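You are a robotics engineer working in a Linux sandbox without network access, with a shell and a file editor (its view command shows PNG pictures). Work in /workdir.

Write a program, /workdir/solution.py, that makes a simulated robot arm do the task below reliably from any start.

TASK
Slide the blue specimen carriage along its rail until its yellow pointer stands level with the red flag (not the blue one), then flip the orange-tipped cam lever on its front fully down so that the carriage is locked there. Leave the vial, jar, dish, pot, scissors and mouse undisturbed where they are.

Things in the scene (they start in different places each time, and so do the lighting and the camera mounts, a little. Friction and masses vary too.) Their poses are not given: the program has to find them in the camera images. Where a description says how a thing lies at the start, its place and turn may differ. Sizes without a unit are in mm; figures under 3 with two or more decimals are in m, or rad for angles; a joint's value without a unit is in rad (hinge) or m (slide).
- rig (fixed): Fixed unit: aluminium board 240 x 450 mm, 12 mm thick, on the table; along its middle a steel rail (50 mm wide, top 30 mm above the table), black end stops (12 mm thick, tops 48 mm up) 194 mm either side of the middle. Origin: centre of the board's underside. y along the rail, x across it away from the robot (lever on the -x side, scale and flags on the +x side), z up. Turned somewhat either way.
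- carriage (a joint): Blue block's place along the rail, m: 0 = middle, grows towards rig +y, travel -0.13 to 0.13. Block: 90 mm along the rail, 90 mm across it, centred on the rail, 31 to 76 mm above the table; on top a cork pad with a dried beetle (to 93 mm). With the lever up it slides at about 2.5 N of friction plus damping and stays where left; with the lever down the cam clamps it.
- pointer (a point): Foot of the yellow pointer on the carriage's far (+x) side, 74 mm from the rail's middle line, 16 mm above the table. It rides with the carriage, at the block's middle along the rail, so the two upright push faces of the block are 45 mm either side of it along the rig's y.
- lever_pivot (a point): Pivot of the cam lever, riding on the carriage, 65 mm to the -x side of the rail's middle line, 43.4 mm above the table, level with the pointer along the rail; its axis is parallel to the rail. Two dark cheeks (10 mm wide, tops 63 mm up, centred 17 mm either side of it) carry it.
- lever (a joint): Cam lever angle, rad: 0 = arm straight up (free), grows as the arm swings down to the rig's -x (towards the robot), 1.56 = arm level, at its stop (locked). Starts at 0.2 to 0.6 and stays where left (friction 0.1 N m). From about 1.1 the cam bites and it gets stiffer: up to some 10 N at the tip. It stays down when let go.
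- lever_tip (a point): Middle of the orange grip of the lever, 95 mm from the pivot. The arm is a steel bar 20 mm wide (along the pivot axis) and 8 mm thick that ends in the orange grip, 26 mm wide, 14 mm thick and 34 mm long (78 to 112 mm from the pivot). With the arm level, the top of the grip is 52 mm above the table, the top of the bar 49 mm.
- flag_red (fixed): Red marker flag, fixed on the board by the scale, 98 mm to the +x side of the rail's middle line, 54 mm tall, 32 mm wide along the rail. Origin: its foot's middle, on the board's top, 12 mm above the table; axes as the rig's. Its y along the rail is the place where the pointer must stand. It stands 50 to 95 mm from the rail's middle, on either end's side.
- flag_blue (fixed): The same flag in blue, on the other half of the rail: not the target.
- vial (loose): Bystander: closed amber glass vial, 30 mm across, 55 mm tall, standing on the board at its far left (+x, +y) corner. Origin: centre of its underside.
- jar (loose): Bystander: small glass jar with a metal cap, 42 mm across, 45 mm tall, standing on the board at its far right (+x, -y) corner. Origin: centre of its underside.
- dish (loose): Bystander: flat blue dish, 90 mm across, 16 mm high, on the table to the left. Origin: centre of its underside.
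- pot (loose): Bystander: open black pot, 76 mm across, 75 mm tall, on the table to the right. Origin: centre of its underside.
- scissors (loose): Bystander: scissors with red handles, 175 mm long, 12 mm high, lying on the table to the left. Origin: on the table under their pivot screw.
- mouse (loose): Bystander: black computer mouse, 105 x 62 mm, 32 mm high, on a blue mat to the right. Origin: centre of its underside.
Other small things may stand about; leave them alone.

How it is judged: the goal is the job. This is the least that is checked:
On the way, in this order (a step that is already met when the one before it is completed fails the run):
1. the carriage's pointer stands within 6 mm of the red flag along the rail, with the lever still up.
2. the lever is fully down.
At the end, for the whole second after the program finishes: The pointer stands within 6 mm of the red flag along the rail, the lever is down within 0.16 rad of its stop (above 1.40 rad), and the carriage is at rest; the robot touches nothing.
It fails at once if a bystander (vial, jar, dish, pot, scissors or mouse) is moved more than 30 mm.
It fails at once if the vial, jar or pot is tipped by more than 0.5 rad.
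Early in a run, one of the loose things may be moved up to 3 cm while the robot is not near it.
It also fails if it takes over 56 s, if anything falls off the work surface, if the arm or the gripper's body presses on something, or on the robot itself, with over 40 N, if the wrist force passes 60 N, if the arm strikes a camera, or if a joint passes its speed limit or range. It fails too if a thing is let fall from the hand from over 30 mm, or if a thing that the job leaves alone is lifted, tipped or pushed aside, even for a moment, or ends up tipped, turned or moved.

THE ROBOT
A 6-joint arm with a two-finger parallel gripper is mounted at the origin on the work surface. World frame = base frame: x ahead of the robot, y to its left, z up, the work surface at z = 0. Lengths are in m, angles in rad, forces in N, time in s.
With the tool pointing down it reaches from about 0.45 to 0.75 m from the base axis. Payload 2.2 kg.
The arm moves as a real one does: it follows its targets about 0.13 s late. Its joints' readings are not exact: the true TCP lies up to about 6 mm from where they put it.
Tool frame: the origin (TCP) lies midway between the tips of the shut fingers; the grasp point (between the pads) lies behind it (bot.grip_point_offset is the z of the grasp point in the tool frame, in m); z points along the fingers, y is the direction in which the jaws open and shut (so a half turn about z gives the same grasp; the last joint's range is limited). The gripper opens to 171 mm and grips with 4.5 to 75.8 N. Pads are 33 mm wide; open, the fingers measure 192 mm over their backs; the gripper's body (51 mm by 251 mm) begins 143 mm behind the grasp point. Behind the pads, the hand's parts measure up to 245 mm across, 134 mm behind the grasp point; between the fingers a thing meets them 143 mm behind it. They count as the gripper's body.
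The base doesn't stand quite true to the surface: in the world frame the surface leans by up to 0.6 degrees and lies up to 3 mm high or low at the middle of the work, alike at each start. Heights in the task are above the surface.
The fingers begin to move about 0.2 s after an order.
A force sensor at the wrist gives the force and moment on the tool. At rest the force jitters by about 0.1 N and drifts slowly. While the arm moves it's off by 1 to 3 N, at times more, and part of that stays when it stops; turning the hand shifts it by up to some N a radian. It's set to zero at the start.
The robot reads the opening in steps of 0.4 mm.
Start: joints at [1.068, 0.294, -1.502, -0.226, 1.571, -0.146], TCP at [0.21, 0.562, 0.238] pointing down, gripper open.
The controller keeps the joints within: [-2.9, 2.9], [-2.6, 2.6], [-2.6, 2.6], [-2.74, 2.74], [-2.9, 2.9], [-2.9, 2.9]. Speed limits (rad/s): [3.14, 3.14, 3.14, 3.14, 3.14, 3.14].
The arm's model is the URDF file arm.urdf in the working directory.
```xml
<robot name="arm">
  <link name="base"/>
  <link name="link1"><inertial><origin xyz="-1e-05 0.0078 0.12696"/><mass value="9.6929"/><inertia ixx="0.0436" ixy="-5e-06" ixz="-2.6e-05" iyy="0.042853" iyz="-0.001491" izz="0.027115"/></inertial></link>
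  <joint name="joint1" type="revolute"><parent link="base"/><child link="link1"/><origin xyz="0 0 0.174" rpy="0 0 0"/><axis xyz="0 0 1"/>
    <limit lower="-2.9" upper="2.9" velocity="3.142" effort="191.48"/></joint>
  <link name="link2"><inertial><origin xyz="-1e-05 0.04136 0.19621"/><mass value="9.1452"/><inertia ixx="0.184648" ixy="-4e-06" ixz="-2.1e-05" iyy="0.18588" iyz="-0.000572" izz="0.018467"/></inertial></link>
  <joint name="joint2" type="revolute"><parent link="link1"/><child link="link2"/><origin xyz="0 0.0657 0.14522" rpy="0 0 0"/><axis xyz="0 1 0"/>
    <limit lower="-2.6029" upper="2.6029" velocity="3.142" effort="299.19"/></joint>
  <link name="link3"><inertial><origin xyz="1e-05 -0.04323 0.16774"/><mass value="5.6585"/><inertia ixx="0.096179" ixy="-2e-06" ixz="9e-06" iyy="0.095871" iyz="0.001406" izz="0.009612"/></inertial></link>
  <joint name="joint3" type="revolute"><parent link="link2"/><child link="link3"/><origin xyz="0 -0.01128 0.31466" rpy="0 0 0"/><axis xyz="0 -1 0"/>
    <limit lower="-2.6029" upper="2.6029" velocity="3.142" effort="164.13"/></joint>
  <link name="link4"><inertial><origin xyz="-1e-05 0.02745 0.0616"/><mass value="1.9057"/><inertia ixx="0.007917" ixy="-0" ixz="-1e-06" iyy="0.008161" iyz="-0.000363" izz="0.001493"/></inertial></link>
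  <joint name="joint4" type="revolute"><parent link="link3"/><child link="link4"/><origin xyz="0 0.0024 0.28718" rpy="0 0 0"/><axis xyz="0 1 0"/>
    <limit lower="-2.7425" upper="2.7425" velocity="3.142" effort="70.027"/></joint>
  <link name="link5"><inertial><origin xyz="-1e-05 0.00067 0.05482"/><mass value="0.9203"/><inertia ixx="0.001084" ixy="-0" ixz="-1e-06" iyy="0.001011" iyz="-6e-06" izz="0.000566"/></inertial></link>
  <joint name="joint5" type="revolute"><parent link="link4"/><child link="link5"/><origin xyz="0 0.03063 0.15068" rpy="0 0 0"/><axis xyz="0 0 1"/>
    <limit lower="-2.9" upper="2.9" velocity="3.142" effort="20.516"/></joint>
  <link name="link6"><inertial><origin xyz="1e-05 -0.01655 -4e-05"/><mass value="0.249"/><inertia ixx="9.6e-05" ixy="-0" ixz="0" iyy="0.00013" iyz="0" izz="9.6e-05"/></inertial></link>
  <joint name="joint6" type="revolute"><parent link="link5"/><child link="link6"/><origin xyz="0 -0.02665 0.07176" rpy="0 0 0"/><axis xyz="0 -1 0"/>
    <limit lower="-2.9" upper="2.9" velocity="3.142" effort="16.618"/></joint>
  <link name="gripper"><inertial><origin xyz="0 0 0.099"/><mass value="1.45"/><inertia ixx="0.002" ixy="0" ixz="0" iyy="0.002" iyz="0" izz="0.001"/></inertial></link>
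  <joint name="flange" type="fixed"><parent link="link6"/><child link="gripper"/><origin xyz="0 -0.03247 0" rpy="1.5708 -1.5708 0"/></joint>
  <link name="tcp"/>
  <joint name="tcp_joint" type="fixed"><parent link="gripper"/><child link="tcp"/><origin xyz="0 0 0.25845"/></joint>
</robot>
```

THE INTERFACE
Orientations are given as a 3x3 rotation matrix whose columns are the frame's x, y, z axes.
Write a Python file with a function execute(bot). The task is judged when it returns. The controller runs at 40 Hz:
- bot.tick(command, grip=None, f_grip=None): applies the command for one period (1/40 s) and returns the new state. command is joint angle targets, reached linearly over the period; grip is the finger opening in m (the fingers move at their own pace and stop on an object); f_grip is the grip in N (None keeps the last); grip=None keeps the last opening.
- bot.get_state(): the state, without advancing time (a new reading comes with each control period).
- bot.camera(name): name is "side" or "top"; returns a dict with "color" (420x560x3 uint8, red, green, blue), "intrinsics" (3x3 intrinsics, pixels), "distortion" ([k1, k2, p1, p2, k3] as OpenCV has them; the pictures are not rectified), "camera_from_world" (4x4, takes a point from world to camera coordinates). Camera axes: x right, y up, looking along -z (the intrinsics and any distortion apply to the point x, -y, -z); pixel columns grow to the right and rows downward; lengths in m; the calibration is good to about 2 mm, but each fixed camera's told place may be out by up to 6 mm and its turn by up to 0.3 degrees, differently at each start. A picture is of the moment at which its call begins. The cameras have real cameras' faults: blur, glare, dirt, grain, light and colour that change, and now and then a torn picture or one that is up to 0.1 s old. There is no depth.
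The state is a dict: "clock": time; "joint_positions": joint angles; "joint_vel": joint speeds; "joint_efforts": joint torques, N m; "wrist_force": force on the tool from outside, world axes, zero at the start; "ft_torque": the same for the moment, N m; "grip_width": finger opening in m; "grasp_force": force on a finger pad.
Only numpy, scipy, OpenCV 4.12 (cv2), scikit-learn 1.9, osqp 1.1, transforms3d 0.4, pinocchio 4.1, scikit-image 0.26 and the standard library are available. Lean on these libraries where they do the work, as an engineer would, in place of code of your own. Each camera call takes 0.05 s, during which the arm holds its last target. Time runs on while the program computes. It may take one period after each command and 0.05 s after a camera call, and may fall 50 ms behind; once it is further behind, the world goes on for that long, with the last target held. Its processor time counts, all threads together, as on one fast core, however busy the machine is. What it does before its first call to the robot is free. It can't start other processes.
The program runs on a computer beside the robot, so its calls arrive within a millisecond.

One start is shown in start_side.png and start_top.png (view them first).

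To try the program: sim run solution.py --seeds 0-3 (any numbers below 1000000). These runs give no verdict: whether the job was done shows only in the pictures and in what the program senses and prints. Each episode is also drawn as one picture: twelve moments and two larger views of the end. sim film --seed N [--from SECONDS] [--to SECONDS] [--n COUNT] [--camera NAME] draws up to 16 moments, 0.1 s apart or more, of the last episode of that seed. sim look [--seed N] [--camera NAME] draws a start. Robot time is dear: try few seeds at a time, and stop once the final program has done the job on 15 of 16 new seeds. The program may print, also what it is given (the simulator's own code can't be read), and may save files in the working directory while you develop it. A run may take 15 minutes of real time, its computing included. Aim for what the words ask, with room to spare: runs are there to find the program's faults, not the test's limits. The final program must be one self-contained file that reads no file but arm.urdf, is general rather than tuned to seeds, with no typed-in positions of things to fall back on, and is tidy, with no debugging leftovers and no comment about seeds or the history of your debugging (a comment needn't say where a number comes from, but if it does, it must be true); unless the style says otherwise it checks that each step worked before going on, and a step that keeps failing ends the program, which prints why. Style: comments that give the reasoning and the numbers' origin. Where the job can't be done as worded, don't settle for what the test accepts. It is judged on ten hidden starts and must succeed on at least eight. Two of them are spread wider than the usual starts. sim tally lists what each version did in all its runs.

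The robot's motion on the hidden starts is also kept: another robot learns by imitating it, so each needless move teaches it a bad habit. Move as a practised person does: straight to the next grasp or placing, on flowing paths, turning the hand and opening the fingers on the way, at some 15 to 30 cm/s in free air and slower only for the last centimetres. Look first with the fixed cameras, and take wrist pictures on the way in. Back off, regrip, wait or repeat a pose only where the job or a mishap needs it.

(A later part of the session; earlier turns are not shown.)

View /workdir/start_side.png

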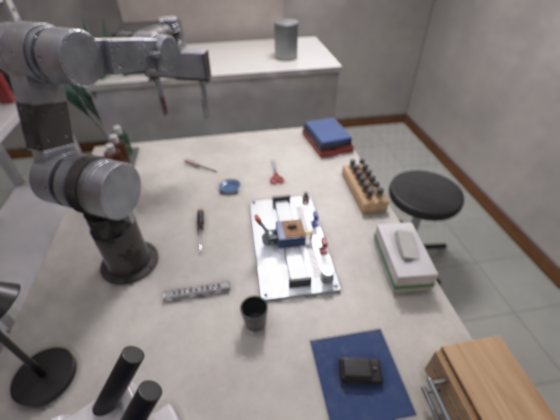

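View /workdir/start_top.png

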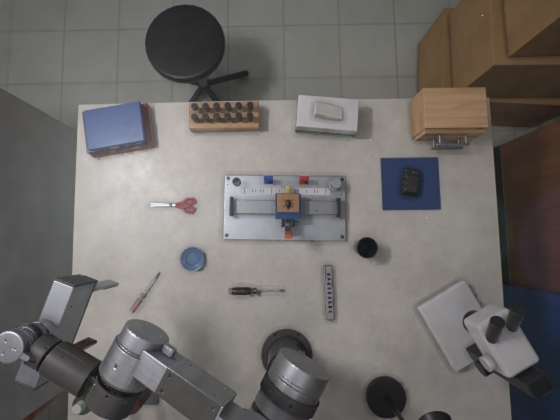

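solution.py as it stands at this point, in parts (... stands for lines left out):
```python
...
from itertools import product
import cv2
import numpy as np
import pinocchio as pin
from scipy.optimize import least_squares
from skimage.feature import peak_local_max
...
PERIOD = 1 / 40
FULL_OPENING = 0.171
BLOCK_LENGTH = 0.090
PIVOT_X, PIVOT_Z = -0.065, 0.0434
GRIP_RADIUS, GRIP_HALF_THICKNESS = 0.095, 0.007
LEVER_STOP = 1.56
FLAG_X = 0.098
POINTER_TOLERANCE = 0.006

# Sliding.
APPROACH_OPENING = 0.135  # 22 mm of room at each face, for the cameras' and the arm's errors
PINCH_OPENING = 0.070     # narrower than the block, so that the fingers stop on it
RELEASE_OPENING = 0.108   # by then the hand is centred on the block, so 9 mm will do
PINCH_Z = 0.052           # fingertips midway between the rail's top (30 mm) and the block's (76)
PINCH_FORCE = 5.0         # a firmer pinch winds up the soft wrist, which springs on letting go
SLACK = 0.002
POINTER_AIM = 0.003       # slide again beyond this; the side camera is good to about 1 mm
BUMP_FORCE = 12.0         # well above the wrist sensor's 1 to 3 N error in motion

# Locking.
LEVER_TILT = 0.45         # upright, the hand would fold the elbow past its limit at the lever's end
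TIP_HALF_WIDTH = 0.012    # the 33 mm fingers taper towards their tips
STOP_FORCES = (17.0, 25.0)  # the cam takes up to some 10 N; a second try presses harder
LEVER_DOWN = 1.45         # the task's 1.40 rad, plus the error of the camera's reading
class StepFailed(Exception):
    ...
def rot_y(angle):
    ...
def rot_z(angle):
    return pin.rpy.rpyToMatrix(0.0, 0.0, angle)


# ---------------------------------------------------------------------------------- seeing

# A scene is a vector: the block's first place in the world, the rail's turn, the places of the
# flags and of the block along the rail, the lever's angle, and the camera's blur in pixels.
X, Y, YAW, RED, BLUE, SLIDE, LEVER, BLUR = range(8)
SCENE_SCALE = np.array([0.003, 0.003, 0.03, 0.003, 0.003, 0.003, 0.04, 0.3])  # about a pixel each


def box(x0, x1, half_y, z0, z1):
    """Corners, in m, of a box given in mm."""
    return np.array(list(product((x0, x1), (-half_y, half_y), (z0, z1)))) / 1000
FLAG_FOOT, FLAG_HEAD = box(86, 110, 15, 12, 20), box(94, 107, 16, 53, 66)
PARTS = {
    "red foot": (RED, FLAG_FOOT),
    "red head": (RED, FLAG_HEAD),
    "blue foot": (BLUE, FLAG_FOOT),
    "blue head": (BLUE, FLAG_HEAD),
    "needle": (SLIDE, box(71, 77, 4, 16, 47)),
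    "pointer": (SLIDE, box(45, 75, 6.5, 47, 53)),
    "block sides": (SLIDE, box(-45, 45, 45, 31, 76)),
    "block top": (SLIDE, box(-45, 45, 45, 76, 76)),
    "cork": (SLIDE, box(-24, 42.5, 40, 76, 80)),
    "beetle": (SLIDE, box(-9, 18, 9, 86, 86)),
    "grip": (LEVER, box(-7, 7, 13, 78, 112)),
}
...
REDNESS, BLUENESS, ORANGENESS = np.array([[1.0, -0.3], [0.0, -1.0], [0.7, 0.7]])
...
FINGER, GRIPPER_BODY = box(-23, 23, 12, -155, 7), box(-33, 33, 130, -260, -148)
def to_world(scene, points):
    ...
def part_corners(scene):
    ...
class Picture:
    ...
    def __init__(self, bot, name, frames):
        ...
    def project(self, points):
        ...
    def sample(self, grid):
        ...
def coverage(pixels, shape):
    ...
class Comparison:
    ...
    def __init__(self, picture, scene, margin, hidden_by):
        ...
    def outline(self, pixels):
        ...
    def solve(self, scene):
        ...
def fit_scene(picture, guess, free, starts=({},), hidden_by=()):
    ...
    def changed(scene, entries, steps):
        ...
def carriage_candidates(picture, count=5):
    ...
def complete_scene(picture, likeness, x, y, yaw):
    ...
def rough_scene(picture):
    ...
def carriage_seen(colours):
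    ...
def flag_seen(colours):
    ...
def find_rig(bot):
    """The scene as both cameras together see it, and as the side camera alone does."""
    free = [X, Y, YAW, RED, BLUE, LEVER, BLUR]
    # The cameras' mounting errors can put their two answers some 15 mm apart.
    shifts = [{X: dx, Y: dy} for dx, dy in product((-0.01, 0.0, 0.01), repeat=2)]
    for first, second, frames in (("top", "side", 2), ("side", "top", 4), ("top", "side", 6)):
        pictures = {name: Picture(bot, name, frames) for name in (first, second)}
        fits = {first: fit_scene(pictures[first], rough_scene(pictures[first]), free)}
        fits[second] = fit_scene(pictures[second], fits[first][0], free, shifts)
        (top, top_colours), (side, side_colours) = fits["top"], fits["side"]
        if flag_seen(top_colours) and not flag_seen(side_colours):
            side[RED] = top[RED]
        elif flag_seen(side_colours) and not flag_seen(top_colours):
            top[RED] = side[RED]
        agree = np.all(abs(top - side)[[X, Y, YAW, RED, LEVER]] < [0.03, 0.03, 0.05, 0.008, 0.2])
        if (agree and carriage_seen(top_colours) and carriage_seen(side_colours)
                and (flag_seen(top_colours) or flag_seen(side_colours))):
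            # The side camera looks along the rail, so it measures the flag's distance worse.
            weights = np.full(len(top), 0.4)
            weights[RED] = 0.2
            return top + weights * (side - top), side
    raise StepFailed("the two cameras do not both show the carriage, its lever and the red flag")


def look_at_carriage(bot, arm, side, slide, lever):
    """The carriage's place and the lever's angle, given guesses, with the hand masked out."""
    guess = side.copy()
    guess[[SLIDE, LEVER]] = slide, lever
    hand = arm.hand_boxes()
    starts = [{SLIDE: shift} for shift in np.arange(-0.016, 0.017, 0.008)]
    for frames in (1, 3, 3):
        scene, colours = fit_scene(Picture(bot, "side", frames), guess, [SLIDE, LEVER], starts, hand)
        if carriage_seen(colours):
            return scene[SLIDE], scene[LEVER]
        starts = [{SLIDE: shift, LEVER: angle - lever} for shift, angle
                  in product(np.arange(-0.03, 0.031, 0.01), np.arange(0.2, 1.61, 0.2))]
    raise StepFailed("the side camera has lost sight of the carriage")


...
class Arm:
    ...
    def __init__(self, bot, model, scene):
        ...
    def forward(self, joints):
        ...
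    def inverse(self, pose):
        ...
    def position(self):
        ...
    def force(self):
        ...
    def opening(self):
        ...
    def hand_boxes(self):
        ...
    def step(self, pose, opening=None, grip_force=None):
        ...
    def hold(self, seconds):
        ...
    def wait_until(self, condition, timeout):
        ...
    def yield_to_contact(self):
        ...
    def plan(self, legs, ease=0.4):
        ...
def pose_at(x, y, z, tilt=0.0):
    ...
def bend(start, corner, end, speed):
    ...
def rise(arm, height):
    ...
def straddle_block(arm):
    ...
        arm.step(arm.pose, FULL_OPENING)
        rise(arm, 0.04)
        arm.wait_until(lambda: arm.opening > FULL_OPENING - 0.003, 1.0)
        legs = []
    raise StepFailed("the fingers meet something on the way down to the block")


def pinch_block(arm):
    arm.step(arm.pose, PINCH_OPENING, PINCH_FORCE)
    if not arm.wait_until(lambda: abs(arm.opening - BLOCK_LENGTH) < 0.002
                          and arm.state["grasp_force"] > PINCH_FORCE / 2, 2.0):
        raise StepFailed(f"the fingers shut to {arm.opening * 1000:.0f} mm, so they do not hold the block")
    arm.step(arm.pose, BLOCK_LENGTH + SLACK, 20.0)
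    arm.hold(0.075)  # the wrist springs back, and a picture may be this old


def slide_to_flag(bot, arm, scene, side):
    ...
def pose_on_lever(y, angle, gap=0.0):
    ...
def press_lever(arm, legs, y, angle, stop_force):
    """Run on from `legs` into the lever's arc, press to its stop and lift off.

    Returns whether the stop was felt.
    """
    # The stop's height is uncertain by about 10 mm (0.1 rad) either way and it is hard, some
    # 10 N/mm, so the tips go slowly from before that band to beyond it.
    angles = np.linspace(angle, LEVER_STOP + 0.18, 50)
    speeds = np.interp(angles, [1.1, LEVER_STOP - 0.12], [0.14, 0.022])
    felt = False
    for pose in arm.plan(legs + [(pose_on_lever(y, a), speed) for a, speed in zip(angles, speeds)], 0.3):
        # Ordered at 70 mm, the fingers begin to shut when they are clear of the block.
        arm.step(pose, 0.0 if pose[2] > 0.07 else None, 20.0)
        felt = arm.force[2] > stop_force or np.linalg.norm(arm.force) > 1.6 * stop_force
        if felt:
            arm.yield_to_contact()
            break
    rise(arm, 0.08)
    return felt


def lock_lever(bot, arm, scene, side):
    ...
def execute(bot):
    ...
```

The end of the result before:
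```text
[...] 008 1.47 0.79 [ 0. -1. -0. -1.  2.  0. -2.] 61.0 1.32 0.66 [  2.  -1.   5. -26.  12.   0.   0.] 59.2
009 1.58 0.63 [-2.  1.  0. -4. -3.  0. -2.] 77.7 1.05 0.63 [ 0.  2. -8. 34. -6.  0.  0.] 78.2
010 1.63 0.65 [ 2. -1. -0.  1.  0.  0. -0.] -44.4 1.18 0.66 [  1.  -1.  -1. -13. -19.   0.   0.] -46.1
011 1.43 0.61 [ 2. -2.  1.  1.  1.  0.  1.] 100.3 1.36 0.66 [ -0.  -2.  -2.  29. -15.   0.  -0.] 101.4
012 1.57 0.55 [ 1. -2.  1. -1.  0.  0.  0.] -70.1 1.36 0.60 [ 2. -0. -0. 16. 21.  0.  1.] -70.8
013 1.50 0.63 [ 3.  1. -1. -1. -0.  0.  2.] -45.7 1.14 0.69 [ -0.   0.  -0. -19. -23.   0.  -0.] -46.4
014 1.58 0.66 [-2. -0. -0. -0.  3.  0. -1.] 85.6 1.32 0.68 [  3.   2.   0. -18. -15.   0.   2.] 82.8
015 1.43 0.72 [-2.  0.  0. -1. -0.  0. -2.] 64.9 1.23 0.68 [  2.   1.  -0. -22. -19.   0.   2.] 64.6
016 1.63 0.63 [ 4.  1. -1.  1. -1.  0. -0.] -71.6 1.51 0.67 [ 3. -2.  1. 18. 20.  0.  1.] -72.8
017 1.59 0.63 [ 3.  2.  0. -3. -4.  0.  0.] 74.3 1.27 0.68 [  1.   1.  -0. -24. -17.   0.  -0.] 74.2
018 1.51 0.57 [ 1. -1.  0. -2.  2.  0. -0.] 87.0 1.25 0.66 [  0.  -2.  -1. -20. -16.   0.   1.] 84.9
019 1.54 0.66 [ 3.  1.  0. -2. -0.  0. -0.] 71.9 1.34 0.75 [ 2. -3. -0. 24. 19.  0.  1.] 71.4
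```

```bash
cd /workdir; mkdir -p old; mv logs/d_* old/; sim run dev.py --seeds 0,2,11,12 | grep -v drawn; cat > an5.py <<'E'
import pickle,glob,numpy as np
np.set_printoptions(precision=1,suppress=True,linewidth=200)
for f in sorted(glob.glob('logs/d_*')):
    d=pickle.load(open(f,'rb')); E=d['E']; i,j=E[0][0],E[1][0]; W=np.array([s['grip_width'] for _,s in d['L']]); k=j-5
    sg=np.sign(d['sc'][3]); y=d['P'][:,1]*1e3; j5=[s['joint_efforts'][4] for _,s in d['L']]
    print(f[5:14],'dir',sg,'y0 %.1f'%y[i-1],'F0',d['F'][i-1],'j5 %.1f'%j5[i-1],'| lag %.1f'%(sg*(y[k]-d['L'][k][0][1]*1e3)),'F',d['F'][k],'j5 %.1f'%(j5[k]*sg),'lunge %.1f'%(sg*(y[j-1]-y[k])),'block-hand travel %.1f'%(sg*((E[1][1][0]-E[0][1][0])*1e3-(y[k]-y[i-1]))),'err %.1f'%(sg*(E[1][1][0]-d['sc'][3])*1e3),W[i:j:6]*1e3)
E
python3 an5.py
```

```text
seed 0: ran (13.12 s, 0.53 s of it while the program computed)
  peaks (forces smoothed over 0.04 s; joint_speed as a share of its limit): {'wrist_N': 26.47, 'joint_speed': 0.39}
  printed:
    Locked: pointer -0.3 mm from the red flag, lever at 1.52 rad.
    T 9.8 flag -64.8 lever0 0.60 yaw -0.24 looks [('2.1', '0.57', 'y -1.6'), ('-65.1', '0.56', 'y -70.8'), ('-65.1', '1.52', 'y -69.6')] TOP err 1.0 lever 1.61
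    stop at [-166.7  -69.7   55.8] F [-9.  -3.6 27.6]
seed 2: ran (13.63 s, 0.56 s of it while the program computed)
  peaks (forces smoothed over 0.04 s; joint_speed as a share of its limit): {'wrist_N': 28.0, 'joint_speed': 0.39}
  printed:
    Locked: pointer -3.6 mm from the red flag, lever at 1.55 rad.
    T 10.1 flag -68.2 lever0 0.56 yaw -0.21 looks [('8.2', '0.59', 'y -1.6'), ('-69.8', '0.58', 'y -80.2'), ('-71.9', '1.55', 'y -78.8')] TOP err -2.8 lever 1.64
    stop at [-167.2  -78.6   55.8] F [-12.7   0.7  29. ]
seed 11: ran (12.6 s, 0.3 s of it while the program computed)
  peaks (forces smoothed over 0.04 s; joint_speed as a share of its limit): {'wrist_N': 24.85, 'joint_speed': 0.37}
  printed:
    Locked: pointer -0.2 mm from the red flag, lever at 1.54 rad.
    T 9.7 flag 100.5 lever0 0.56 yaw -0.23 looks [('3.4', '0.59', 'y -1.5'), ('98.9', '0.58', 'y 97.9'), ('100.3', '1.54', 'y 97.9')] TOP err -0.4 lever 1.58
    stop at [-165.7   97.4   55.7] F [-5.9 -5.6 27.2]
seed 12: ran (12.16 s, 0.33 s of it while the program computed)
  peaks (forces smoothed over 0.04 s; joint_speed as a share of its limit): {'wrist_N': 24.79, 'joint_speed': 0.45}
  printed:
    Locked: pointer +0.8 mm from the red flag, lever at 1.55 rad.
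    T 9.2 flag -70.2 lever0 0.25 yaw -0.16 looks [('3.6', '0.25', 'y -1.4'), ('-69.8', '0.26', 'y -77.5'), ('-69.4', '1.55', 'y -76.0')] TOP err 0.9 lever 1.55
    stop at [-166.   -76.2   55.7] F [-8.2 -3.6 27.4]
4 run
d_522_203 dir -1.0 y0 -1.4 F0 [-1.3 -2.1  2.6] j5 1.3 | lag -0.5 F [-1.9  3.4 -1.2] j5 1.0 lunge 1.8 block-hand travel -0.9 err -0.3 [90.  91.8 92.2 92.2 92.2 92.2 92.2 92.2]
d_569_90. dir 1.0 y0 -1.5 F0 [-0.7 -1.5  1. ] j5 1.2 | lag -0.1 F [ 1.2 -2.3 -0.7] j5 0.6 lunge 1.5 block-hand travel -2.4 err -1.6 [90.  91.8 92.2 92.2 92.2 92.2 92.2 92.2 92.2]
d_590_63. dir -1.0 y0 -1.6 F0 [ 2.2 -2.9  0.5] j5 1.3 | lag -0.5 F [ 0.9  1.  -2.5] j5 1.0 lunge 1.8 block-hand travel -0.3 err 0.3 [91.8 92.2 92.2 92.2 92.2 92.2 92.2 92.9]
d_594_-2. dir -1.0 y0 -1.6 F0 [-0.3 -0.8  0.6] j5 1.2 | lag -0.4 F [-2.   1.8 -1.8] j5 0.7 lunge 1.6 block-hand travel 0.9 err 1.5 [91.8 92.2 92.2 92.2 92.2 92.2 92.2 92.2 99.7]
```

```bash
cd /workdir; python3 - <<'E'
import pickle,glob,numpy as np,solution as S
for f in sorted(glob.glob('logs/d_*'))+sorted(glob.glob('old/d_*')):
    d=pickle.load(open(f,'rb')); c=S.pose_on_lever(0,d['sc'][6]); W=np.array([s['grip_width'] for _,s in d['L']]); j=[e[0] for e in d['E']][-2 if len(d['E'])>2 else -1]
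    k=j+np.argmax(d['P'][j:,0]<c[0]+.008); m=j+np.argmax(W[j:]<.089)
    print(f,'%.2f'%d['sc'][6],'opening 8mm before contact %.1f'%(W[k]*1e3),'z when narrower than block %.0f'%(d['P'][m,2]*1e3),'speed',((W[m]-W[m+16])/.4).round(3))
E
```

```text
logs/d_522_203.pkl 0.25 opening 8mm before contact 1.8 z when narrower than block 105 speed 0.127
logs/d_569_90.pkl 0.56 opening 8mm before contact 0.4 z when narrower than block 105 speed 0.127
logs/d_590_63.pkl 0.60 opening 8mm before contact 0.4 z when narrower than block 105 speed 0.127
logs/d_594_-2.pkl 0.56 opening 8mm before contact 0.4 z when narrower than block 106 speed 0.127
old/d_512_-98.pkl 0.52 opening 8mm before contact 0.4 z when narrower than block 105 speed 0.127
old/d_522_203.pkl 0.25 opening 8mm before contact 1.8 z when narrower than block 105 speed 0.127
old/d_522_81.pkl 0.25 opening 8mm before contact 1.8 z when narrower than block 104 speed 0.127
old/d_541_-66.pkl 0.36 opening 8mm before contact 0.4 z when narrower than block 105 speed 0.127
old/d_543_167.pkl 0.38 opening 8mm before contact 0.4 z when narrower than block 105 speed 0.127
old/d_556_-48.pkl 0.48 opening 8mm before contact 0.4 z when narrower than block 105 speed 0.127
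old/d_569_90.pkl 0.56 opening 8mm before contact 0.4 z when narrower than block 106 speed 0.127
old/d_590_63.pkl 0.60 opening 8mm before contact 0.4 z when narrower than block 105 speed 0.127
old/d_594_-2.pkl 0.56 opening 8mm before contact 0.4 z when narrower than block 105 speed 0.127
```

```bash
cd /workdir; python3 - <<'E'
s=open('solution.py').read()
def R(a,b):
    global s
    assert s.count(a)==1,a
    s=s.replace(a,b)
R("PINCH_FORCE = 5.0         # a firmer pinch winds up the soft wrist, which springs on letting go\n","PINCH_FORCE = 5.0         # twice the rail's friction: enough to centre the block in the hand\nFIRM_FORCE = 20.0         # keeps the fingers where they are told while they push\n")
R("SLACK = 0.002\n","SLACK = 0.002             # play left between the fingers and the block during the slide\n")
R('''    arm.step(arm.pose, BLOCK_LENGTH + SLACK, 20.0)
    arm.hold(0.075)  # the wrist springs back, and a picture may be this old
''','''    # Squeezed pads would wind up the soft wrist along the way, and it would spring on letting go.
    arm.step(arm.pose, BLOCK_LENGTH + SLACK, FIRM_FORCE)
    arm.hold(0.075)  # a picture may be 0.1 s old, and has to show the block at rest
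''')
R("None, 20.0)","None, FIRM_FORCE)")
R("def pinch_block(arm):\n",'def pinch_block(arm):\n    """Centre the block between the fingers, then ease the pinch so that it is only caged."""\n')
R("Ordered at 70 mm, the fingers begin to shut when they are clear of the block.","Ordered at a height of 70 mm, the fingers shut once they are clear of the block.")
R("    rise(arm, 0.08)\n","    rise(arm, 0.08)  # far enough for the side camera to see the whole grip\n")
R('''    for first, second, frames in''','''    # If the two disagree, the other camera leads the search, with more frames against the grain.
    for first, second, frames in''')
R("SLIDE, LEVER, BLUR = range(8)","SLIDE, LEVER, BLUR = range(8)")
R("        starts = [{SLIDE: shift, LEVER: angle - lever}","        # Not where it was expected: seek more widely, and at every angle of the lever.\n        starts = [{SLIDE: shift, LEVER: angle - lever}")
open('solution.py','w').write(s)
E
cat > fault1.py <<'E'
import sys; sys.path.insert(0,'/workdir')
import solution as S, dev, numpy as np
def execute(bot):
    S.STOP_FORCES=(5.0,17.0)
    of=S.find_rig
    def F(b):
        sc,side=of(b); sc[:2]-=0.022*S.rot_z(sc[2])[:2,1]; return sc,side
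    S.find_rig=F
    dev.execute(bot)
E
sim run fault1.py --seeds 12; cat solution.py
```

```text
seed 12: ran (13.81 s, 0.33 s of it while the program computed)
  peaks (forces smoothed over 0.04 s; joint_speed as a share of its limit): {'wrist_N': 27.35, 'joint_speed': 0.45}
  printed:
    Locked: pointer -0.1 mm from the red flag, lever at 1.55 rad.
    T 10.8 flag -70.2 lever0 0.25 yaw -0.16 looks [('-15.2', '0.25', 'y 1.6'), ('-70.6', '0.26', 'y -55.8'), ('-70.2', '1.25', 'y -54.2'), ('-70.2', '1.55', 'y -54.2')] TOP err 54.6 lever 2.41
    stop at [-166.5  -54.5   55.7] F [-9.5 -3.7 29.7]
seed 12 drawn, picture: /workdir/pics/film_36_12.png
1 run
"""Slide the specimen carriage to the red flag and lock it with its cam lever.

A box model of the rig's coloured parts is fitted to both cameras' pictures. The hand then
pinches the block by its push faces, slides it, lets go, shuts its fingers on the way up and
sweeps the lever down with their tips until it feels the stop.

Cameras and arm together may misplace the rig by over 10 mm, and the pinch drags the block by
that much. So the slide is never aimed at a place in the world: it is a distance, measured in
the pictures once the block is in the hand. The arm hides the rig from the top camera, so all
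later looks use the side camera.

Rig frame: the task's rig axes, with the origin on the table under the block as first seen.
"""
from itertools import product

import cv2
import numpy as np
import pinocchio as pin
from scipy.optimize import least_squares
from skimage.feature import peak_local_max

cv2.setNumThreads(1)

# From the task's description (m, rad, s).
PERIOD = 1 / 40
FULL_OPENING = 0.171
BLOCK_LENGTH = 0.090
PIVOT_X, PIVOT_Z = -0.065, 0.0434
GRIP_RADIUS, GRIP_HALF_THICKNESS = 0.095, 0.007
LEVER_STOP = 1.56
FLAG_X = 0.098
POINTER_TOLERANCE = 0.006

# Sliding.
APPROACH_OPENING = 0.135  # 22 mm of room at each face, for the cameras' and the arm's errors
PINCH_OPENING = 0.070     # narrower than the block, so that the fingers stop on it
RELEASE_OPENING = 0.108   # by then the hand is centred on the block, so 9 mm will do
PINCH_Z = 0.052           # fingertips midway between the rail's top (30 mm) and the block's (76)
PINCH_FORCE = 5.0         # twice the rail's friction: enough to centre the block in the hand
FIRM_FORCE = 20.0         # keeps the fingers where they are told while they push
SLACK = 0.002             # play left between the fingers and the block during the slide
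POINTER_AIM = 0.003       # slide again beyond this; the side camera is good to about 1 mm
BUMP_FORCE = 12.0         # well above the wrist sensor's 1 to 3 N error in motion

# Locking.
LEVER_TILT = 0.45         # upright, the hand would fold the elbow past its limit at the lever's end
TIP_HALF_WIDTH = 0.012    # the 33 mm fingers taper towards their tips
STOP_FORCES = (17.0, 25.0)  # the cam takes up to some 10 N; a second try presses harder
LEVER_DOWN = 1.45         # the task's 1.40 rad, plus the error of the camera's reading


class StepFailed(Exception):
    """A step could not be done; the message says why."""


def rot_y(angle):
    return pin.rpy.rpyToMatrix(0.0, angle, 0.0)


def rot_z(angle):
    return pin.rpy.rpyToMatrix(0.0, 0.0, angle)


# ---------------------------------------------------------------------------------- seeing

# A scene is a vector: the block's first place in the world, the rail's turn, the places of the
# flags and of the block along the rail, the lever's angle, and the camera's blur in pixels.
X, Y, YAW, RED, BLUE, SLIDE, LEVER, BLUR = range(8)
SCENE_SCALE = np.array([0.003, 0.003, 0.03, 0.003, 0.003, 0.003, 0.04, 0.3])  # about a pixel each


def box(x0, x1, half_y, z0, z1):
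    """Corners, in m, of a box given in mm."""
    return np.array(list(product((x0, x1), (-half_y, half_y), (z0, z1)))) / 1000


# The coloured parts, in the order in which they cover each other, with the scene entry that
# moves each. Sizes that the task leaves out were fitted to pictures from both cameras.
FLAG_FOOT, FLAG_HEAD = box(86, 110, 15, 12, 20), box(94, 107, 16, 53, 66)
PARTS = {
    "red foot": (RED, FLAG_FOOT),
    "red head": (RED, FLAG_HEAD),
    "blue foot": (BLUE, FLAG_FOOT),
    "blue head": (BLUE, FLAG_HEAD),
    "needle": (SLIDE, box(71, 77, 4, 16, 47)),
    "pointer": (SLIDE, box(45, 75, 6.5, 47, 53)),
    "block sides": (SLIDE, box(-45, 45, 45, 31, 76)),
    "block top": (SLIDE, box(-45, 45, 45, 76, 76)),
    "cork": (SLIDE, box(-24, 42.5, 40, 76, 80)),
    "beetle": (SLIDE, box(-9, 18, 9, 86, 86)),
    "grip": (LEVER, box(-7, 7, 13, 78, 112)),
}
# Directions of the parts' colours in the (red - green, yellow - blue) plane.
REDNESS, BLUENESS, ORANGENESS = np.array([[1.0, -0.3], [0.0, -1.0], [0.7, 0.7]])
# A finger and the gripper's body in the tool frame, some 7 mm oversize for the arm's error.
FINGER, GRIPPER_BODY = box(-23, 23, 12, -155, 7), box(-33, 33, 130, -260, -148)


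def to_world(scene, points):
    return points @ rot_z(scene[YAW]).T + [scene[X], scene[Y], 0.0]


def part_corners(scene):
    corners = []
    for joint, points in PARTS.values():
        if joint == LEVER:
            corners.append(points @ rot_y(-scene[LEVER]).T + [PIVOT_X, scene[SLIDE], PIVOT_Z])
        else:
            corners.append(points + [0.0, scene[joint], 0.0])
    return to_world(scene, np.array(corners))


class Picture:
    """A camera's view as colour without brightness: bare metal and shadows come out as zero."""

    def __init__(self, bot, name, frames):
        shots = [bot.camera(name) for _ in range(frames)]  # averaged against grain and flicker
        self.intrinsics = shots[0]["intrinsics"]
        self.distortion = np.asarray(shots[0]["distortion"], float)
        pose = np.diag([1.0, -1.0, -1.0, 1.0]) @ shots[0]["camera_from_world"]  # OpenCV's axes
        self.rvec, self.tvec = pin.log3(pose[:3, :3]), pose[:3, 3].copy()

        rgb = sum(shot["color"].astype(np.float32) for shot in shots) / frames
        # The grey table fills most of the picture's middle and gives the white balance. All
        # channels are clipped alike, or burnt-out highlights would take on a tint.
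        rows, cols = rgb.shape[:2]
        middle = rgb[rows // 4:-rows // 4:4, cols // 4:-cols // 4:4]
        white = np.maximum(np.median(middle, axis=(0, 1)), 1.0)
        red, green, blue = cv2.split(np.minimum(rgb / white, 255 / white.max()))
        self.chroma = cv2.merge([red - green, (red + green) / 2 - blue])

    def project(self, points):
        pixels = cv2.projectPoints(points.reshape(-1, 1, 3), self.rvec, self.tvec,
                                   self.intrinsics, self.distortion)[0]
        return pixels.reshape(points.shape[:-1] + (2,))

    def sample(self, grid):
        """Colours at a two-dimensional grid of world points."""
        return cv2.remap(self.chroma, self.project(grid).astype(np.float32), None, cv2.INTER_LINEAR)


def coverage(pixels, shape):
    """The window around the points' convex hull, and the share of each pixel that it covers."""
    hull = pixels[cv2.convexHull(pixels.astype(np.float32), returnPoints=False)[:, 0]]
    low = np.clip(hull.min(0).astype(int) - 1, 0, shape[::-1])
    high = np.clip(hull.max(0).astype(int) + 3, low, shape[::-1])
    edges = np.roll(hull, -1, 0) - hull
    edges /= np.hypot(*edges.T)[:, None] + 1e-9
    du = np.arange(low[0], high[0]) - hull[:, :1]
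    dv = np.arange(low[1], high[1]) - hull[:, 1:]
    depth = ((edges[:, :1] * dv)[:, :, None] - (edges[:, 1:] * du)[:, None, :]).min(0)
    return np.s_[low[1]:high[1], low[0]:high[0]], np.clip(depth + 0.5, 0, 1)


class Comparison:
    """Compares drawings of the model with the pixels around the parts of a guessed scene.

    Each part's colour is solved for anew, so that only shapes count and not the lighting.
    """

    def __init__(self, picture, scene, margin, hidden_by):
        self.picture = picture
        pixels = picture.project(part_corners(scene))
        self.low = np.maximum(pixels.min((0, 1)).astype(int) - margin - 2, 0)
        high = np.maximum(pixels.max((0, 1)).astype(int) + margin + 3, 0)
        crop = picture.chroma[self.low[1]:high[1], self.low[0]:high[0]]
        if not crop.size:
            raise StepFailed("the rig is outside a camera's picture")
        self.shape = crop.shape[:2]

        zones = np.zeros(self.shape, np.uint8)  # each flag, the carriage, the grip
        for (joint, _), corners in zip(PARTS.values(), pixels):
            cv2.fillConvexPoly(zones, self.outline(corners), joint)
        zones = cv2.dilate(zones, cv2.getStructuringElement(cv2.MORPH_ELLIPSE, (2 * margin + 1,) * 2))
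        for corners in hidden_by:
            cv2.fillConvexPoly(zones, self.outline(picture.project(corners)), 0)
        self.used = zones > 0
        self.observed = crop[self.used].astype(float)
        self.backgrounds = zones[self.used][:, None] == [RED, BLUE, SLIDE, LEVER]

    def outline(self, pixels):
        return cv2.convexHull(np.round(pixels - self.low).astype(np.int32))

    def solve(self, scene):
        """The parts' colours that suit this scene best, and what they leave unexplained."""
        layers = np.zeros(self.shape + (len(PARTS),))
        for index, pixels in enumerate(self.picture.project(part_corners(scene))):
            window, share = coverage(pixels - self.low, self.shape)
            layers[window][..., :index] *= 1 - share[..., None]
            layers[window][..., index] = share
        layers = cv2.GaussianBlur(layers, (9, 9), max(scene[BLUR], 0.5))
        basis = np.hstack([layers[self.used], self.backgrounds])
        ridge = 0.01 * np.eye(basis.shape[1])  # keeps a hidden part's colour at zero
        colours = np.linalg.solve(basis.T @ basis + ridge, basis.T @ self.observed)
        return dict(zip(PARTS, colours)), (basis @ colours - self.observed).ravel()


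def fit_scene(picture, guess, free, starts=({},), hidden_by=()):
    """Refine the free entries of a scene, from the best of the given changes to the guess.

    Returns the scene and its parts' colours.
    """
    def changed(scene, entries, steps):
        scene = scene.copy()
        scene[list(entries)] += list(steps)
        return scene

    wide = Comparison(picture, guess, 7, hidden_by)
    scene = min((changed(guess, start.keys(), start.values()) for start in starts),
                key=lambda candidate: np.sum(wide.solve(candidate)[1] ** 2))
    close, scale = Comparison(picture, scene, 5, hidden_by), SCENE_SCALE[free]
    result = least_squares(lambda step: close.solve(changed(scene, free, step * scale))[1],
                           np.zeros(len(free)), ftol=1e-3, max_nfev=10)
    scene = changed(scene, free, result.x * scale)
    return scene, close.solve(scene)[0]


def carriage_candidates(picture, count=5):
    """(likeness, x, y, yaw) of the places in the arm's reach that look most like the block's top."""
    cell, half = 0.005, 16
    xs, ys, yaws = np.arange(0.30, 0.90, cell), np.arange(-0.45, 0.45, cell), np.arange(-0.8, 0.81, 0.1)
    plan = picture.sample(np.stack(np.meshgrid(xs, ys, [0.076], indexing="ij"), -1)[:, :, 0])
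    u, v = np.mgrid[-half:half + 1, -half:half + 1] * cell
    scores = []
    for yaw in yaws:
        x, y = np.cos(yaw) * u + np.sin(yaw) * v, np.cos(yaw) * v - np.sin(yaw) * u
        template = np.zeros(u.shape + (2,), np.float32)
        for name, colour in (("block top", (-0.15, -0.4)), ("cork", (0.3, 0.35)), ("pointer", (0.1, 0.6))):
            low, high = PARTS[name][1][[0, -1]]
            template[(low[0] < x) & (x < high[0]) & (abs(y) < high[1])] = colour
        scores.append(cv2.matchTemplate(plan, cv2.GaussianBlur(template, (0, 0), 0.7), cv2.TM_CCOEFF_NORMED))
    best, turn = np.max(scores, 0), np.argmax(scores, 0)
    return [(best[i, j], xs[i + half], ys[j + half], yaws[turn[i, j]])
            for i, j in peak_local_max(best, min_distance=10, num_peaks=count, exclude_border=False)]


def complete_scene(picture, likeness, x, y, yaw):
    """Seek the flags and the lever beside a candidate block. Returns (score, scene)."""
    scene = np.zeros(8)
    scene[[X, Y, YAW, BLUR]] = x, y, yaw, 1.3

    # The flags stand 100 to 190 mm apart on one line; seeking them as a pair keeps out the
    # amber vial and the red scissors. That line also gives the rail's turn better than the block.
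    across, along = FLAG_X + np.arange(-0.042, 0.043, 0.003), np.arange(-0.24, 0.24, 0.003)
    strip = to_world(scene, np.stack(np.meshgrid(across, along, [0.04], indexing="ij"), -1)[:, :, 0])
    colours = cv2.GaussianBlur(picture.sample(strip), (0, 0), sigmaX=3, sigmaY=2)
    red, blue = colours @ REDNESS, colours @ BLUENESS
    pairs = red.max(0)[:, None] + blue.max(0)
    pairs[abs(abs(along[:, None] - along) - 0.145) > 0.06] = -np.inf
    i, j = np.unravel_index(pairs.argmax(), pairs.shape)
    flags = np.array([strip[red[:, i].argmax(), i], strip[blue[:, j].argmax(), j]]) - [x, y, 0.0]
    rail = (flags[0] - flags[1]) * np.sign(i - j)
    scene[YAW] = np.arctan2(-rail[0], rail[1])
    scene[[RED, BLUE]] = flags @ rot_z(scene[YAW])[:, 1]

    angle, aside = np.meshgrid(np.arange(0, 1.0, 0.03), np.arange(-0.012, 0.013, 0.004))
    arc = np.dstack([PIVOT_X - GRIP_RADIUS * np.sin(angle), aside, PIVOT_Z + GRIP_RADIUS * np.cos(angle)])
    orange = (picture.sample(to_world(scene, arc)) @ ORANGENESS).mean(0)
    scene[LEVER] = angle[0, orange.argmax()]
    return likeness + 2 * min(red[:, i].max(), blue[:, j].max(), orange.max()), scene


def rough_scene(picture):
    """The candidate with most of the rig around it: under glare, the block alone can mislead."""
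    scenes = [complete_scene(picture, *candidate) for candidate in carriage_candidates(picture)]
    if not scenes:
        raise StepFailed("nothing in the picture looks like the carriage")
    return max(scenes, key=lambda scored: scored[0])[1]


def carriage_seen(colours):
    """Whether the fit sits on the real thing: the orange grip and two more of its colours.

    Glare may wash out the others, or the hand hide them. Clearly seen, each scores 0.2 to 0.6.
    """
    others = [colours["block top"] @ BLUENESS, colours["block sides"] @ BLUENESS,
              colours["cork"] @ ORANGENESS, -colours["pointer"] @ BLUENESS]
    return colours["grip"] @ ORANGENESS > 0.06 and sorted(others)[-2] > 0.04


def flag_seen(colours):
    return (colours["red head"] + colours["red foot"]) @ REDNESS / 2 > 0.08


def find_rig(bot):
    """The scene as both cameras together see it, and as the side camera alone does."""
    free = [X, Y, YAW, RED, BLUE, LEVER, BLUR]
    # The cameras' mounting errors can put their two answers some 15 mm apart.
    shifts = [{X: dx, Y: dy} for dx, dy in product((-0.01, 0.0, 0.01), repeat=2)]
    # If the two disagree, the other camera leads the search, with more frames against the grain.
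    for first, second, frames in (("top", "side", 2), ("side", "top", 4), ("top", "side", 6)):
        pictures = {name: Picture(bot, name, frames) for name in (first, second)}
        fits = {first: fit_scene(pictures[first], rough_scene(pictures[first]), free)}
        fits[second] = fit_scene(pictures[second], fits[first][0], free, shifts)
        (top, top_colours), (side, side_colours) = fits["top"], fits["side"]
        if flag_seen(top_colours) and not flag_seen(side_colours):
            side[RED] = top[RED]
        elif flag_seen(side_colours) and not flag_seen(top_colours):
            top[RED] = side[RED]
        agree = np.all(abs(top - side)[[X, Y, YAW, RED, LEVER]] < [0.03, 0.03, 0.05, 0.008, 0.2])
        if (agree and carriage_seen(top_colours) and carriage_seen(side_colours)
                and (flag_seen(top_colours) or flag_seen(side_colours))):
            # The side camera looks along the rail, so it measures the flag's distance worse.
            weights = np.full(len(top), 0.4)
            weights[RED] = 0.2
            return top + weights * (side - top), side
    raise StepFailed("the two cameras do not both show the carriage, its lever and the red flag")


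def look_at_carriage(bot, arm, side, slide, lever):
    """The carriage's place and the lever's angle, given guesses, with the hand masked out."""
    guess = side.copy()
    guess[[SLIDE, LEVER]] = slide, lever
    hand = arm.hand_boxes()
    starts = [{SLIDE: shift} for shift in np.arange(-0.016, 0.017, 0.008)]
    for frames in (1, 3, 3):
        scene, colours = fit_scene(Picture(bot, "side", frames), guess, [SLIDE, LEVER], starts, hand)
        if carriage_seen(colours):
            return scene[SLIDE], scene[LEVER]
        # Not where it was expected: seek more widely, and at every angle of the lever.
        starts = [{SLIDE: shift, LEVER: angle - lever} for shift, angle
                  in product(np.arange(-0.03, 0.031, 0.01), np.arange(0.2, 1.61, 0.2))]
    raise StepFailed("the side camera has lost sight of the carriage")


# ---------------------------------------------------------------------------------- moving

class Arm:
    """Moves the hand by poses (x, y, z, yaw, tilt) in the rig frame.

    At zero yaw the jaws open along the rail; tilt turns the fingertips towards the robot.
    """

    def __init__(self, bot, model, scene):
        self.bot, self.model, self.data = bot, model, model.createData()
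        self.tcp = model.getFrameId("tcp")
        self.origin, self.axes = to_world(scene, np.zeros(3)), rot_z(scene[YAW])
        self.state = bot.get_state()
        self.joints = np.array(self.state["joint_positions"], float)
        position, rotation = self.forward(self.joints)
        heading = self.axes.T @ rotation[:, 0]
        self.pose = np.r_[(position - self.origin) @ self.axes, np.arctan2(heading[1], heading[0]), 0.0]

    def forward(self, joints):
        pin.framesForwardKinematics(self.model, self.data, np.asarray(joints, float))
        frame = self.data.oMf[self.tcp]
        return frame.translation.copy(), frame.rotation.copy()

    def inverse(self, pose):
        """Joint angles for a pose, by Newton's method from the last command."""
        goal = self.origin + self.axes @ pose[:3]
        turn = self.axes @ rot_z(pose[3]) @ rot_y(pose[4]) @ np.diag([1.0, -1.0, -1.0])
        joints = self.joints.copy()
        for _ in range(20):
            position, rotation = self.forward(joints)
            error = np.r_[goal - position, pin.log3(turn @ rotation.T)]
            if np.linalg.norm(error) < 1e-5:
                if np.all(abs(joints) < self.model.upperPositionLimit - 0.02):
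                    return joints
                break
            jacobian = pin.computeFrameJacobian(self.model, self.data, joints, self.tcp,
                                                pin.LOCAL_WORLD_ALIGNED)
            joints += np.linalg.solve(jacobian, error)
        raise StepFailed("the rig is out of the arm's reach")

    @property
    def position(self):
        """Where the fingertips are by the joints' readings, which trail the commands."""
        return (self.forward(self.state["joint_positions"])[0] - self.origin) @ self.axes

    @property
    def force(self):
        return self.state["wrist_force"] @ self.axes

    @property
    def opening(self):
        return self.state["grip_width"]

    def hand_boxes(self):
        """World corners of boxes around the two fingers and the gripper's body."""
        position, rotation = self.forward(self.state["joint_positions"])
        aside = np.array([0.0, self.opening / 2 + 0.005, 0.0])
        return [corners @ rotation.T + position for corners in (FINGER + aside, FINGER - aside, GRIPPER_BODY)]

    def step(self, pose, opening=None, grip_force=None):
        self.joints, self.pose = self.inverse(pose), pose
        self.state = self.bot.tick(self.joints, opening, grip_force)

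    def hold(self, seconds):
        for _ in range(round(seconds / PERIOD)):
            self.step(self.pose)

    def wait_until(self, condition, timeout):
        for _ in range(round(timeout / PERIOD)):
            if condition():
                return True
            self.step(self.pose)
        return condition()

    def yield_to_contact(self):
        """Take back the command's lead over the arm, which would go on building up force."""
        self.step(np.r_[self.position + [0.0, 0.0, 0.002], self.pose[3:]])

    def plan(self, legs, ease=0.4):
        """A pose for each period along (pose, speed) legs.

        Averaging over `ease` seconds rounds off the start, the end, corners and speed changes.
        """
        poses = np.array([self.pose] + [pose for pose, _ in legs])
        lengths = np.linalg.norm(np.diff(poses[:, :3], axis=0), axis=1)
        times = np.r_[0, np.cumsum(lengths / [speed for _, speed in legs])]
        width = round(ease / PERIOD)
        window = np.hanning(width + 2)[1:-1]
        clock = np.arange(2 - width, np.ceil(times[-1] / PERIOD) + width) * PERIOD
        return np.column_stack([np.convolve(np.interp(clock, times, column), window / window.sum(), "valid")
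                                for column in poses.T])


def pose_at(x, y, z, tilt=0.0):
    return np.array([x, y, z, 0.0, tilt])


def bend(start, corner, end, speed):
    """Legs along a quadratic Bezier curve that cuts a corner."""
    return [((1 - t) ** 2 * start + 2 * t * (1 - t) * corner + t ** 2 * end, speed)
            for t in np.linspace(0, 1, 12)]


def rise(arm, height):
    for pose in arm.plan([(arm.pose + [0, 0, height, 0, 0], 0.2)]):
        arm.step(pose)


# ---------------------------------------------------------------------------------- the job

def straddle_block(arm):
    """Swing over the lever (top at most 155 mm up) and come down with a finger at each face."""
    corner = pose_at(0, 0, 0.21)
    entry = corner + (arm.pose - corner) * min(1.0, 0.13 / np.linalg.norm((arm.pose - corner)[:3]))
    legs = [(entry, 0.29)] + bend(entry, corner, pose_at(0, 0, 0.11), 0.24)
    for opening in (APPROACH_OPENING, FULL_OPENING):
        for pose in arm.plan(legs + [(pose_at(0, 0, 0.09), 0.18), (pose_at(0, 0, PINCH_Z), 0.1)], 0.5):
            # With their delay, the fingers start to shut only once they are beside the faces.
            arm.step(pose, opening if pose[2] > 0.068 else PINCH_OPENING, PINCH_FORCE)
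            if np.linalg.norm(arm.force) > BUMP_FORCE:
                break
        else:
            return
        # A finger has landed on the block: lift it off, and come down with the jaws wide open.
        arm.yield_to_contact()
        arm.step(arm.pose, FULL_OPENING)
        rise(arm, 0.04)
        arm.wait_until(lambda: arm.opening > FULL_OPENING - 0.003, 1.0)
        legs = []
    raise StepFailed("the fingers meet something on the way down to the block")


def pinch_block(arm):
    """Centre the block between the fingers, then ease the pinch so that it is only caged."""
    arm.step(arm.pose, PINCH_OPENING, PINCH_FORCE)
    if not arm.wait_until(lambda: abs(arm.opening - BLOCK_LENGTH) < 0.002
                          and arm.state["grasp_force"] > PINCH_FORCE / 2, 2.0):
        raise StepFailed(f"the fingers shut to {arm.opening * 1000:.0f} mm, so they do not hold the block")
    # Squeezed pads would wind up the soft wrist along the way, and it would spring on letting go.
    arm.step(arm.pose, BLOCK_LENGTH + SLACK, FIRM_FORCE)
    arm.hold(0.075)  # a picture may be 0.1 s old, and has to show the block at rest


def slide_to_flag(bot, arm, scene, side):
    """Leave the pointer at the red flag, with the open fingers still either side of the block."""
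    place = 0.0
    for _ in range(3):
        pinch_block(arm)
        place, _ = look_at_carriage(bot, arm, side, place, side[LEVER])
        distance = scene[RED] - place
        goal = pose_at(0, arm.position[1] + distance + np.sign(distance) * SLACK / 2, PINCH_Z)
        for pose in arm.plan([(goal, 0.15)]):
            arm.step(pose)
            if abs(arm.force[1]) > 2 * BUMP_FORCE:
                arm.yield_to_contact()
                raise StepFailed("the carriage is stuck on its rail")
        # The fingers' 0.2 s delay covers the arm's lag, so the order can go out at once.
        arm.step(arm.pose, RELEASE_OPENING)
        if not arm.wait_until(lambda: arm.opening > BLOCK_LENGTH + 0.008, 1.0):
            raise StepFailed("the fingers do not let go of the block")
        place, _ = look_at_carriage(bot, arm, side, scene[RED], side[LEVER])
        if abs(place - scene[RED]) < POINTER_AIM:
            return
    if abs(place - scene[RED]) > POINTER_TOLERANCE - 0.002:
        raise StepFailed(f"the pointer stays {abs(place - scene[RED]) * 1000:.1f} mm from the red flag")


def pose_on_lever(y, angle, gap=0.0):
    """The pose in which the shut fingertips stand `gap` off the grip's upper face.

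    The tips touch with their outer edge while the lever is steep and with their inner edge once
    it is flat, so they move outwards to keep that edge near the grip's middle. They stop doing
    so where the cam bites, since sliding under load would only add friction.
    """
    radius = np.interp(angle, [0.2, 1.1], [GRIP_RADIUS - 0.009, GRIP_RADIUS + 0.007])
    height = GRIP_HALF_THICKNESS + gap + TIP_HALF_WIDTH * abs(np.cos(angle + LEVER_TILT))
    x, _, z = rot_y(-angle) @ [height, 0.0, radius]
    return pose_at(PIVOT_X + x, y, PIVOT_Z + z, LEVER_TILT)


def press_lever(arm, legs, y, angle, stop_force):
    """Run on from `legs` into the lever's arc, press to its stop and lift off.

    Returns whether the stop was felt.
    """
    # The stop's height is uncertain by about 10 mm (0.1 rad) either way and it is hard, some
    # 10 N/mm, so the tips go slowly from before that band to beyond it.
    angles = np.linspace(angle, LEVER_STOP + 0.18, 50)
    speeds = np.interp(angles, [1.1, LEVER_STOP - 0.12], [0.14, 0.022])
    felt = False
    for pose in arm.plan(legs + [(pose_on_lever(y, a), speed) for a, speed in zip(angles, speeds)], 0.3):
        # Ordered at a height of 70 mm, the fingers shut once they are clear of the block.
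        arm.step(pose, 0.0 if pose[2] > 0.07 else None, FIRM_FORCE)
        felt = arm.force[2] > stop_force or np.linalg.norm(arm.force) > 1.6 * stop_force
        if felt:
            arm.yield_to_contact()
            break
    rise(arm, 0.08)  # far enough for the side camera to see the whole grip
    return felt


def lock_lever(bot, arm, scene, side):
    y, angle = arm.pose[1], scene[LEVER]  # the pinch has centred the hand on the lever's plane
    lifted, ready = pose_at(0, y, 0.085), pose_on_lever(y, angle, 0.02)
    corner = pose_at(0, y, ready[2] + 0.01, LEVER_TILT / 2)
    # The way over to the lever is paced to last the second that the fingers take to shut.
    legs = [(lifted, 0.16)] + bend(lifted, corner, ready, 0.11)
    for stop_force in STOP_FORCES:
        felt = press_lever(arm, legs, y, angle, stop_force)
        place, angle = look_at_carriage(bot, arm, side, scene[RED], LEVER_STOP)
        if felt and angle > LEVER_DOWN:
            return place, angle
        angle = min(angle, LEVER_STOP - 0.15)
        ready = pose_on_lever(y, angle, 0.02)
        clear_z = max(ready[2], PIVOT_Z + 0.112 * np.cos(angle)) + 0.03  # over the lever's end
        legs = [(pose_at(arm.pose[0], y, clear_z, LEVER_TILT), 0.15),
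                (pose_at(ready[0], y, clear_z, LEVER_TILT), 0.15), (ready, 0.15)]
    raise StepFailed("the lever does not go down to its stop")


def execute(bot):
    model = pin.buildModelFromUrdf("arm.urdf")
    try:
        scene, side = find_rig(bot)
        arm = Arm(bot, model, scene)
        straddle_block(arm)
        slide_to_flag(bot, arm, scene, side)
        place, angle = lock_lever(bot, arm, scene, side)
        error = place - scene[RED]
        if abs(error) > POINTER_TOLERANCE:
            raise StepFailed(f"the carriage is locked {abs(error) * 1000:.1f} mm from the red flag")
        print(f"Locked: pointer {error * 1000:+.1f} mm from the red flag, lever at {angle:.2f} rad.")
    except StepFailed as failure:
        print(f"Stopped: {failure}.")
```

View /workdir/pics/film_36_12.png

```bash
cd /workdir; cat > reach.py <<'E'
import numpy as np,solution as S,pinocchio as pin,itertools
M=pin.buildModelFromUrdf('arm.urdf')
class B:
    def __init__(s): s.q=np.array([1.068,.294,-1.502,-.226,1.571,-.146]); s.g=.171; s.v=0; s.Q=[]
    def get_state(s): return dict(joint_positions=s.q,wrist_force=np.zeros(3),grip_width=s.g,grasp_force=5)
    def tick(s,q,g=None,f=None):
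        s.v=max(s.v,abs(q-s.q).max()*40); s.q=q; s.Q.append(q)
        if g is not None: s.g=.09 if g==.07 else g
        return s.get_state()
op=S.press_lever
S.press_lever=lambda *a:(op(*a),True)[1]
S.look_at_carriage=lambda b,a,s,sl,l:(sl,l)
for x in (.44,.48,.52,.58,.62,.66,.70):
    row=''
    for y in (-.22,0,.15,.3):
        bad=0;v=0;j=[]
        for yaw,d,th in itertools.product((-.45,.45),(-.11,.11),(.12,.7)):
            sc=np.array([x,y,yaw,d,-d,0,th,1]); b=B(); a=S.Arm(b,M,sc)
            try: S.straddle_block(a); S.slide_to_flag(b,a,sc,sc); S.lock_lever(b,a,sc,sc); v=max(v,b.v); j+=list(np.array(b.Q)[:,2])
            except S.StepFailed: bad+=1
        row+=' | y%.2f bad %d v %.1f j3 %.2f..%.2f'%(y,bad,v,min(j+[0]),max(j+[-9]))
    print(x,row)
E
python3 reach.py
```

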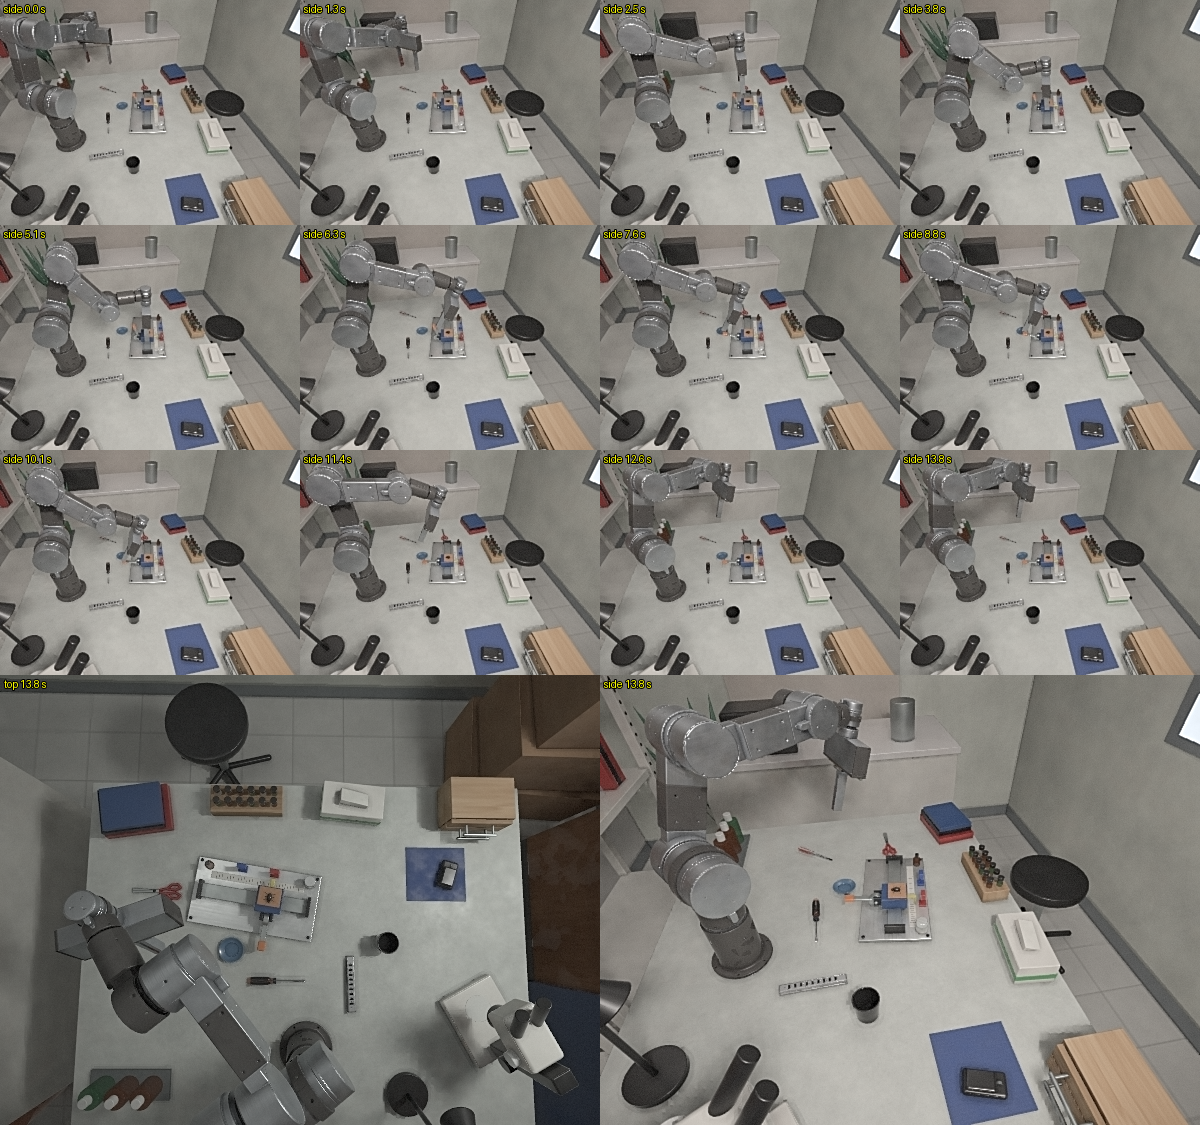

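```text
0.44  | y-0.22 bad 0 v 1.7 j3 -2.56..-1.49 | y0.00 bad 0 v 1.6 j3 -2.54..-1.50 | y0.15 bad 0 v 1.6 j3 -2.58..-1.50 | y0.30 bad 0 v 1.7 j3 -2.42..-1.26
0.48  | y-0.22 bad 0 v 1.7 j3 -2.42..-1.31 | y0.00 bad 0 v 1.6 j3 -2.41..-1.47 | y0.15 bad 0 v 1.7 j3 -2.44..-1.36 | y0.30 bad 0 v 1.7 j3 -2.29..-1.06
0.52  | y-0.22 bad 0 v 1.7 j3 -2.28..-1.09 | y0.00 bad 0 v 1.7 j3 -2.26..-1.28 | y0.15 bad 0 v 1.7 j3 -2.29..-1.15 | y0.30 bad 0 v 1.8 j3 -2.15..-0.81
0.58  | y-0.22 bad 0 v 1.9 j3 -2.11..-0.66 | y0.00 bad 0 v 1.7 j3 -2.04..-0.92 | y0.15 bad 0 v 1.8 j3 -2.07..-0.75 | y0.30 bad 1 v 2.1 j3 -1.93..-0.48
0.62  | y-0.22 bad 1 v 2.6 j3 -2.06..-0.28 | y0.00 bad 0 v 1.9 j3 -1.90..-0.57 | y0.15 bad 0 v 2.2 j3 -1.91..-0.26 | y0.30 bad 4 v 1.5 j3 -1.78..-0.70
0.66  | y-0.22 bad 4 v 1.5 j3 -2.01..-0.49 | y0.00 bad 2 v 1.8 j3 -1.85..-0.64 | y0.15 bad 2 v 2.0 j3 -1.74..-0.30 | y0.30 bad 4 v 1.9 j3 -1.61..-0.16
0.7  | y-0.22 bad 5 v 1.6 j3 -1.97..-0.35 | y0.00 bad 4 v 2.0 j3 -1.80..-0.58 | y0.15 bad 5 v 1.8 j3 -1.66..-0.70 | y0.30 bad 6 v 1.7 j3 -1.54..-0.63
```

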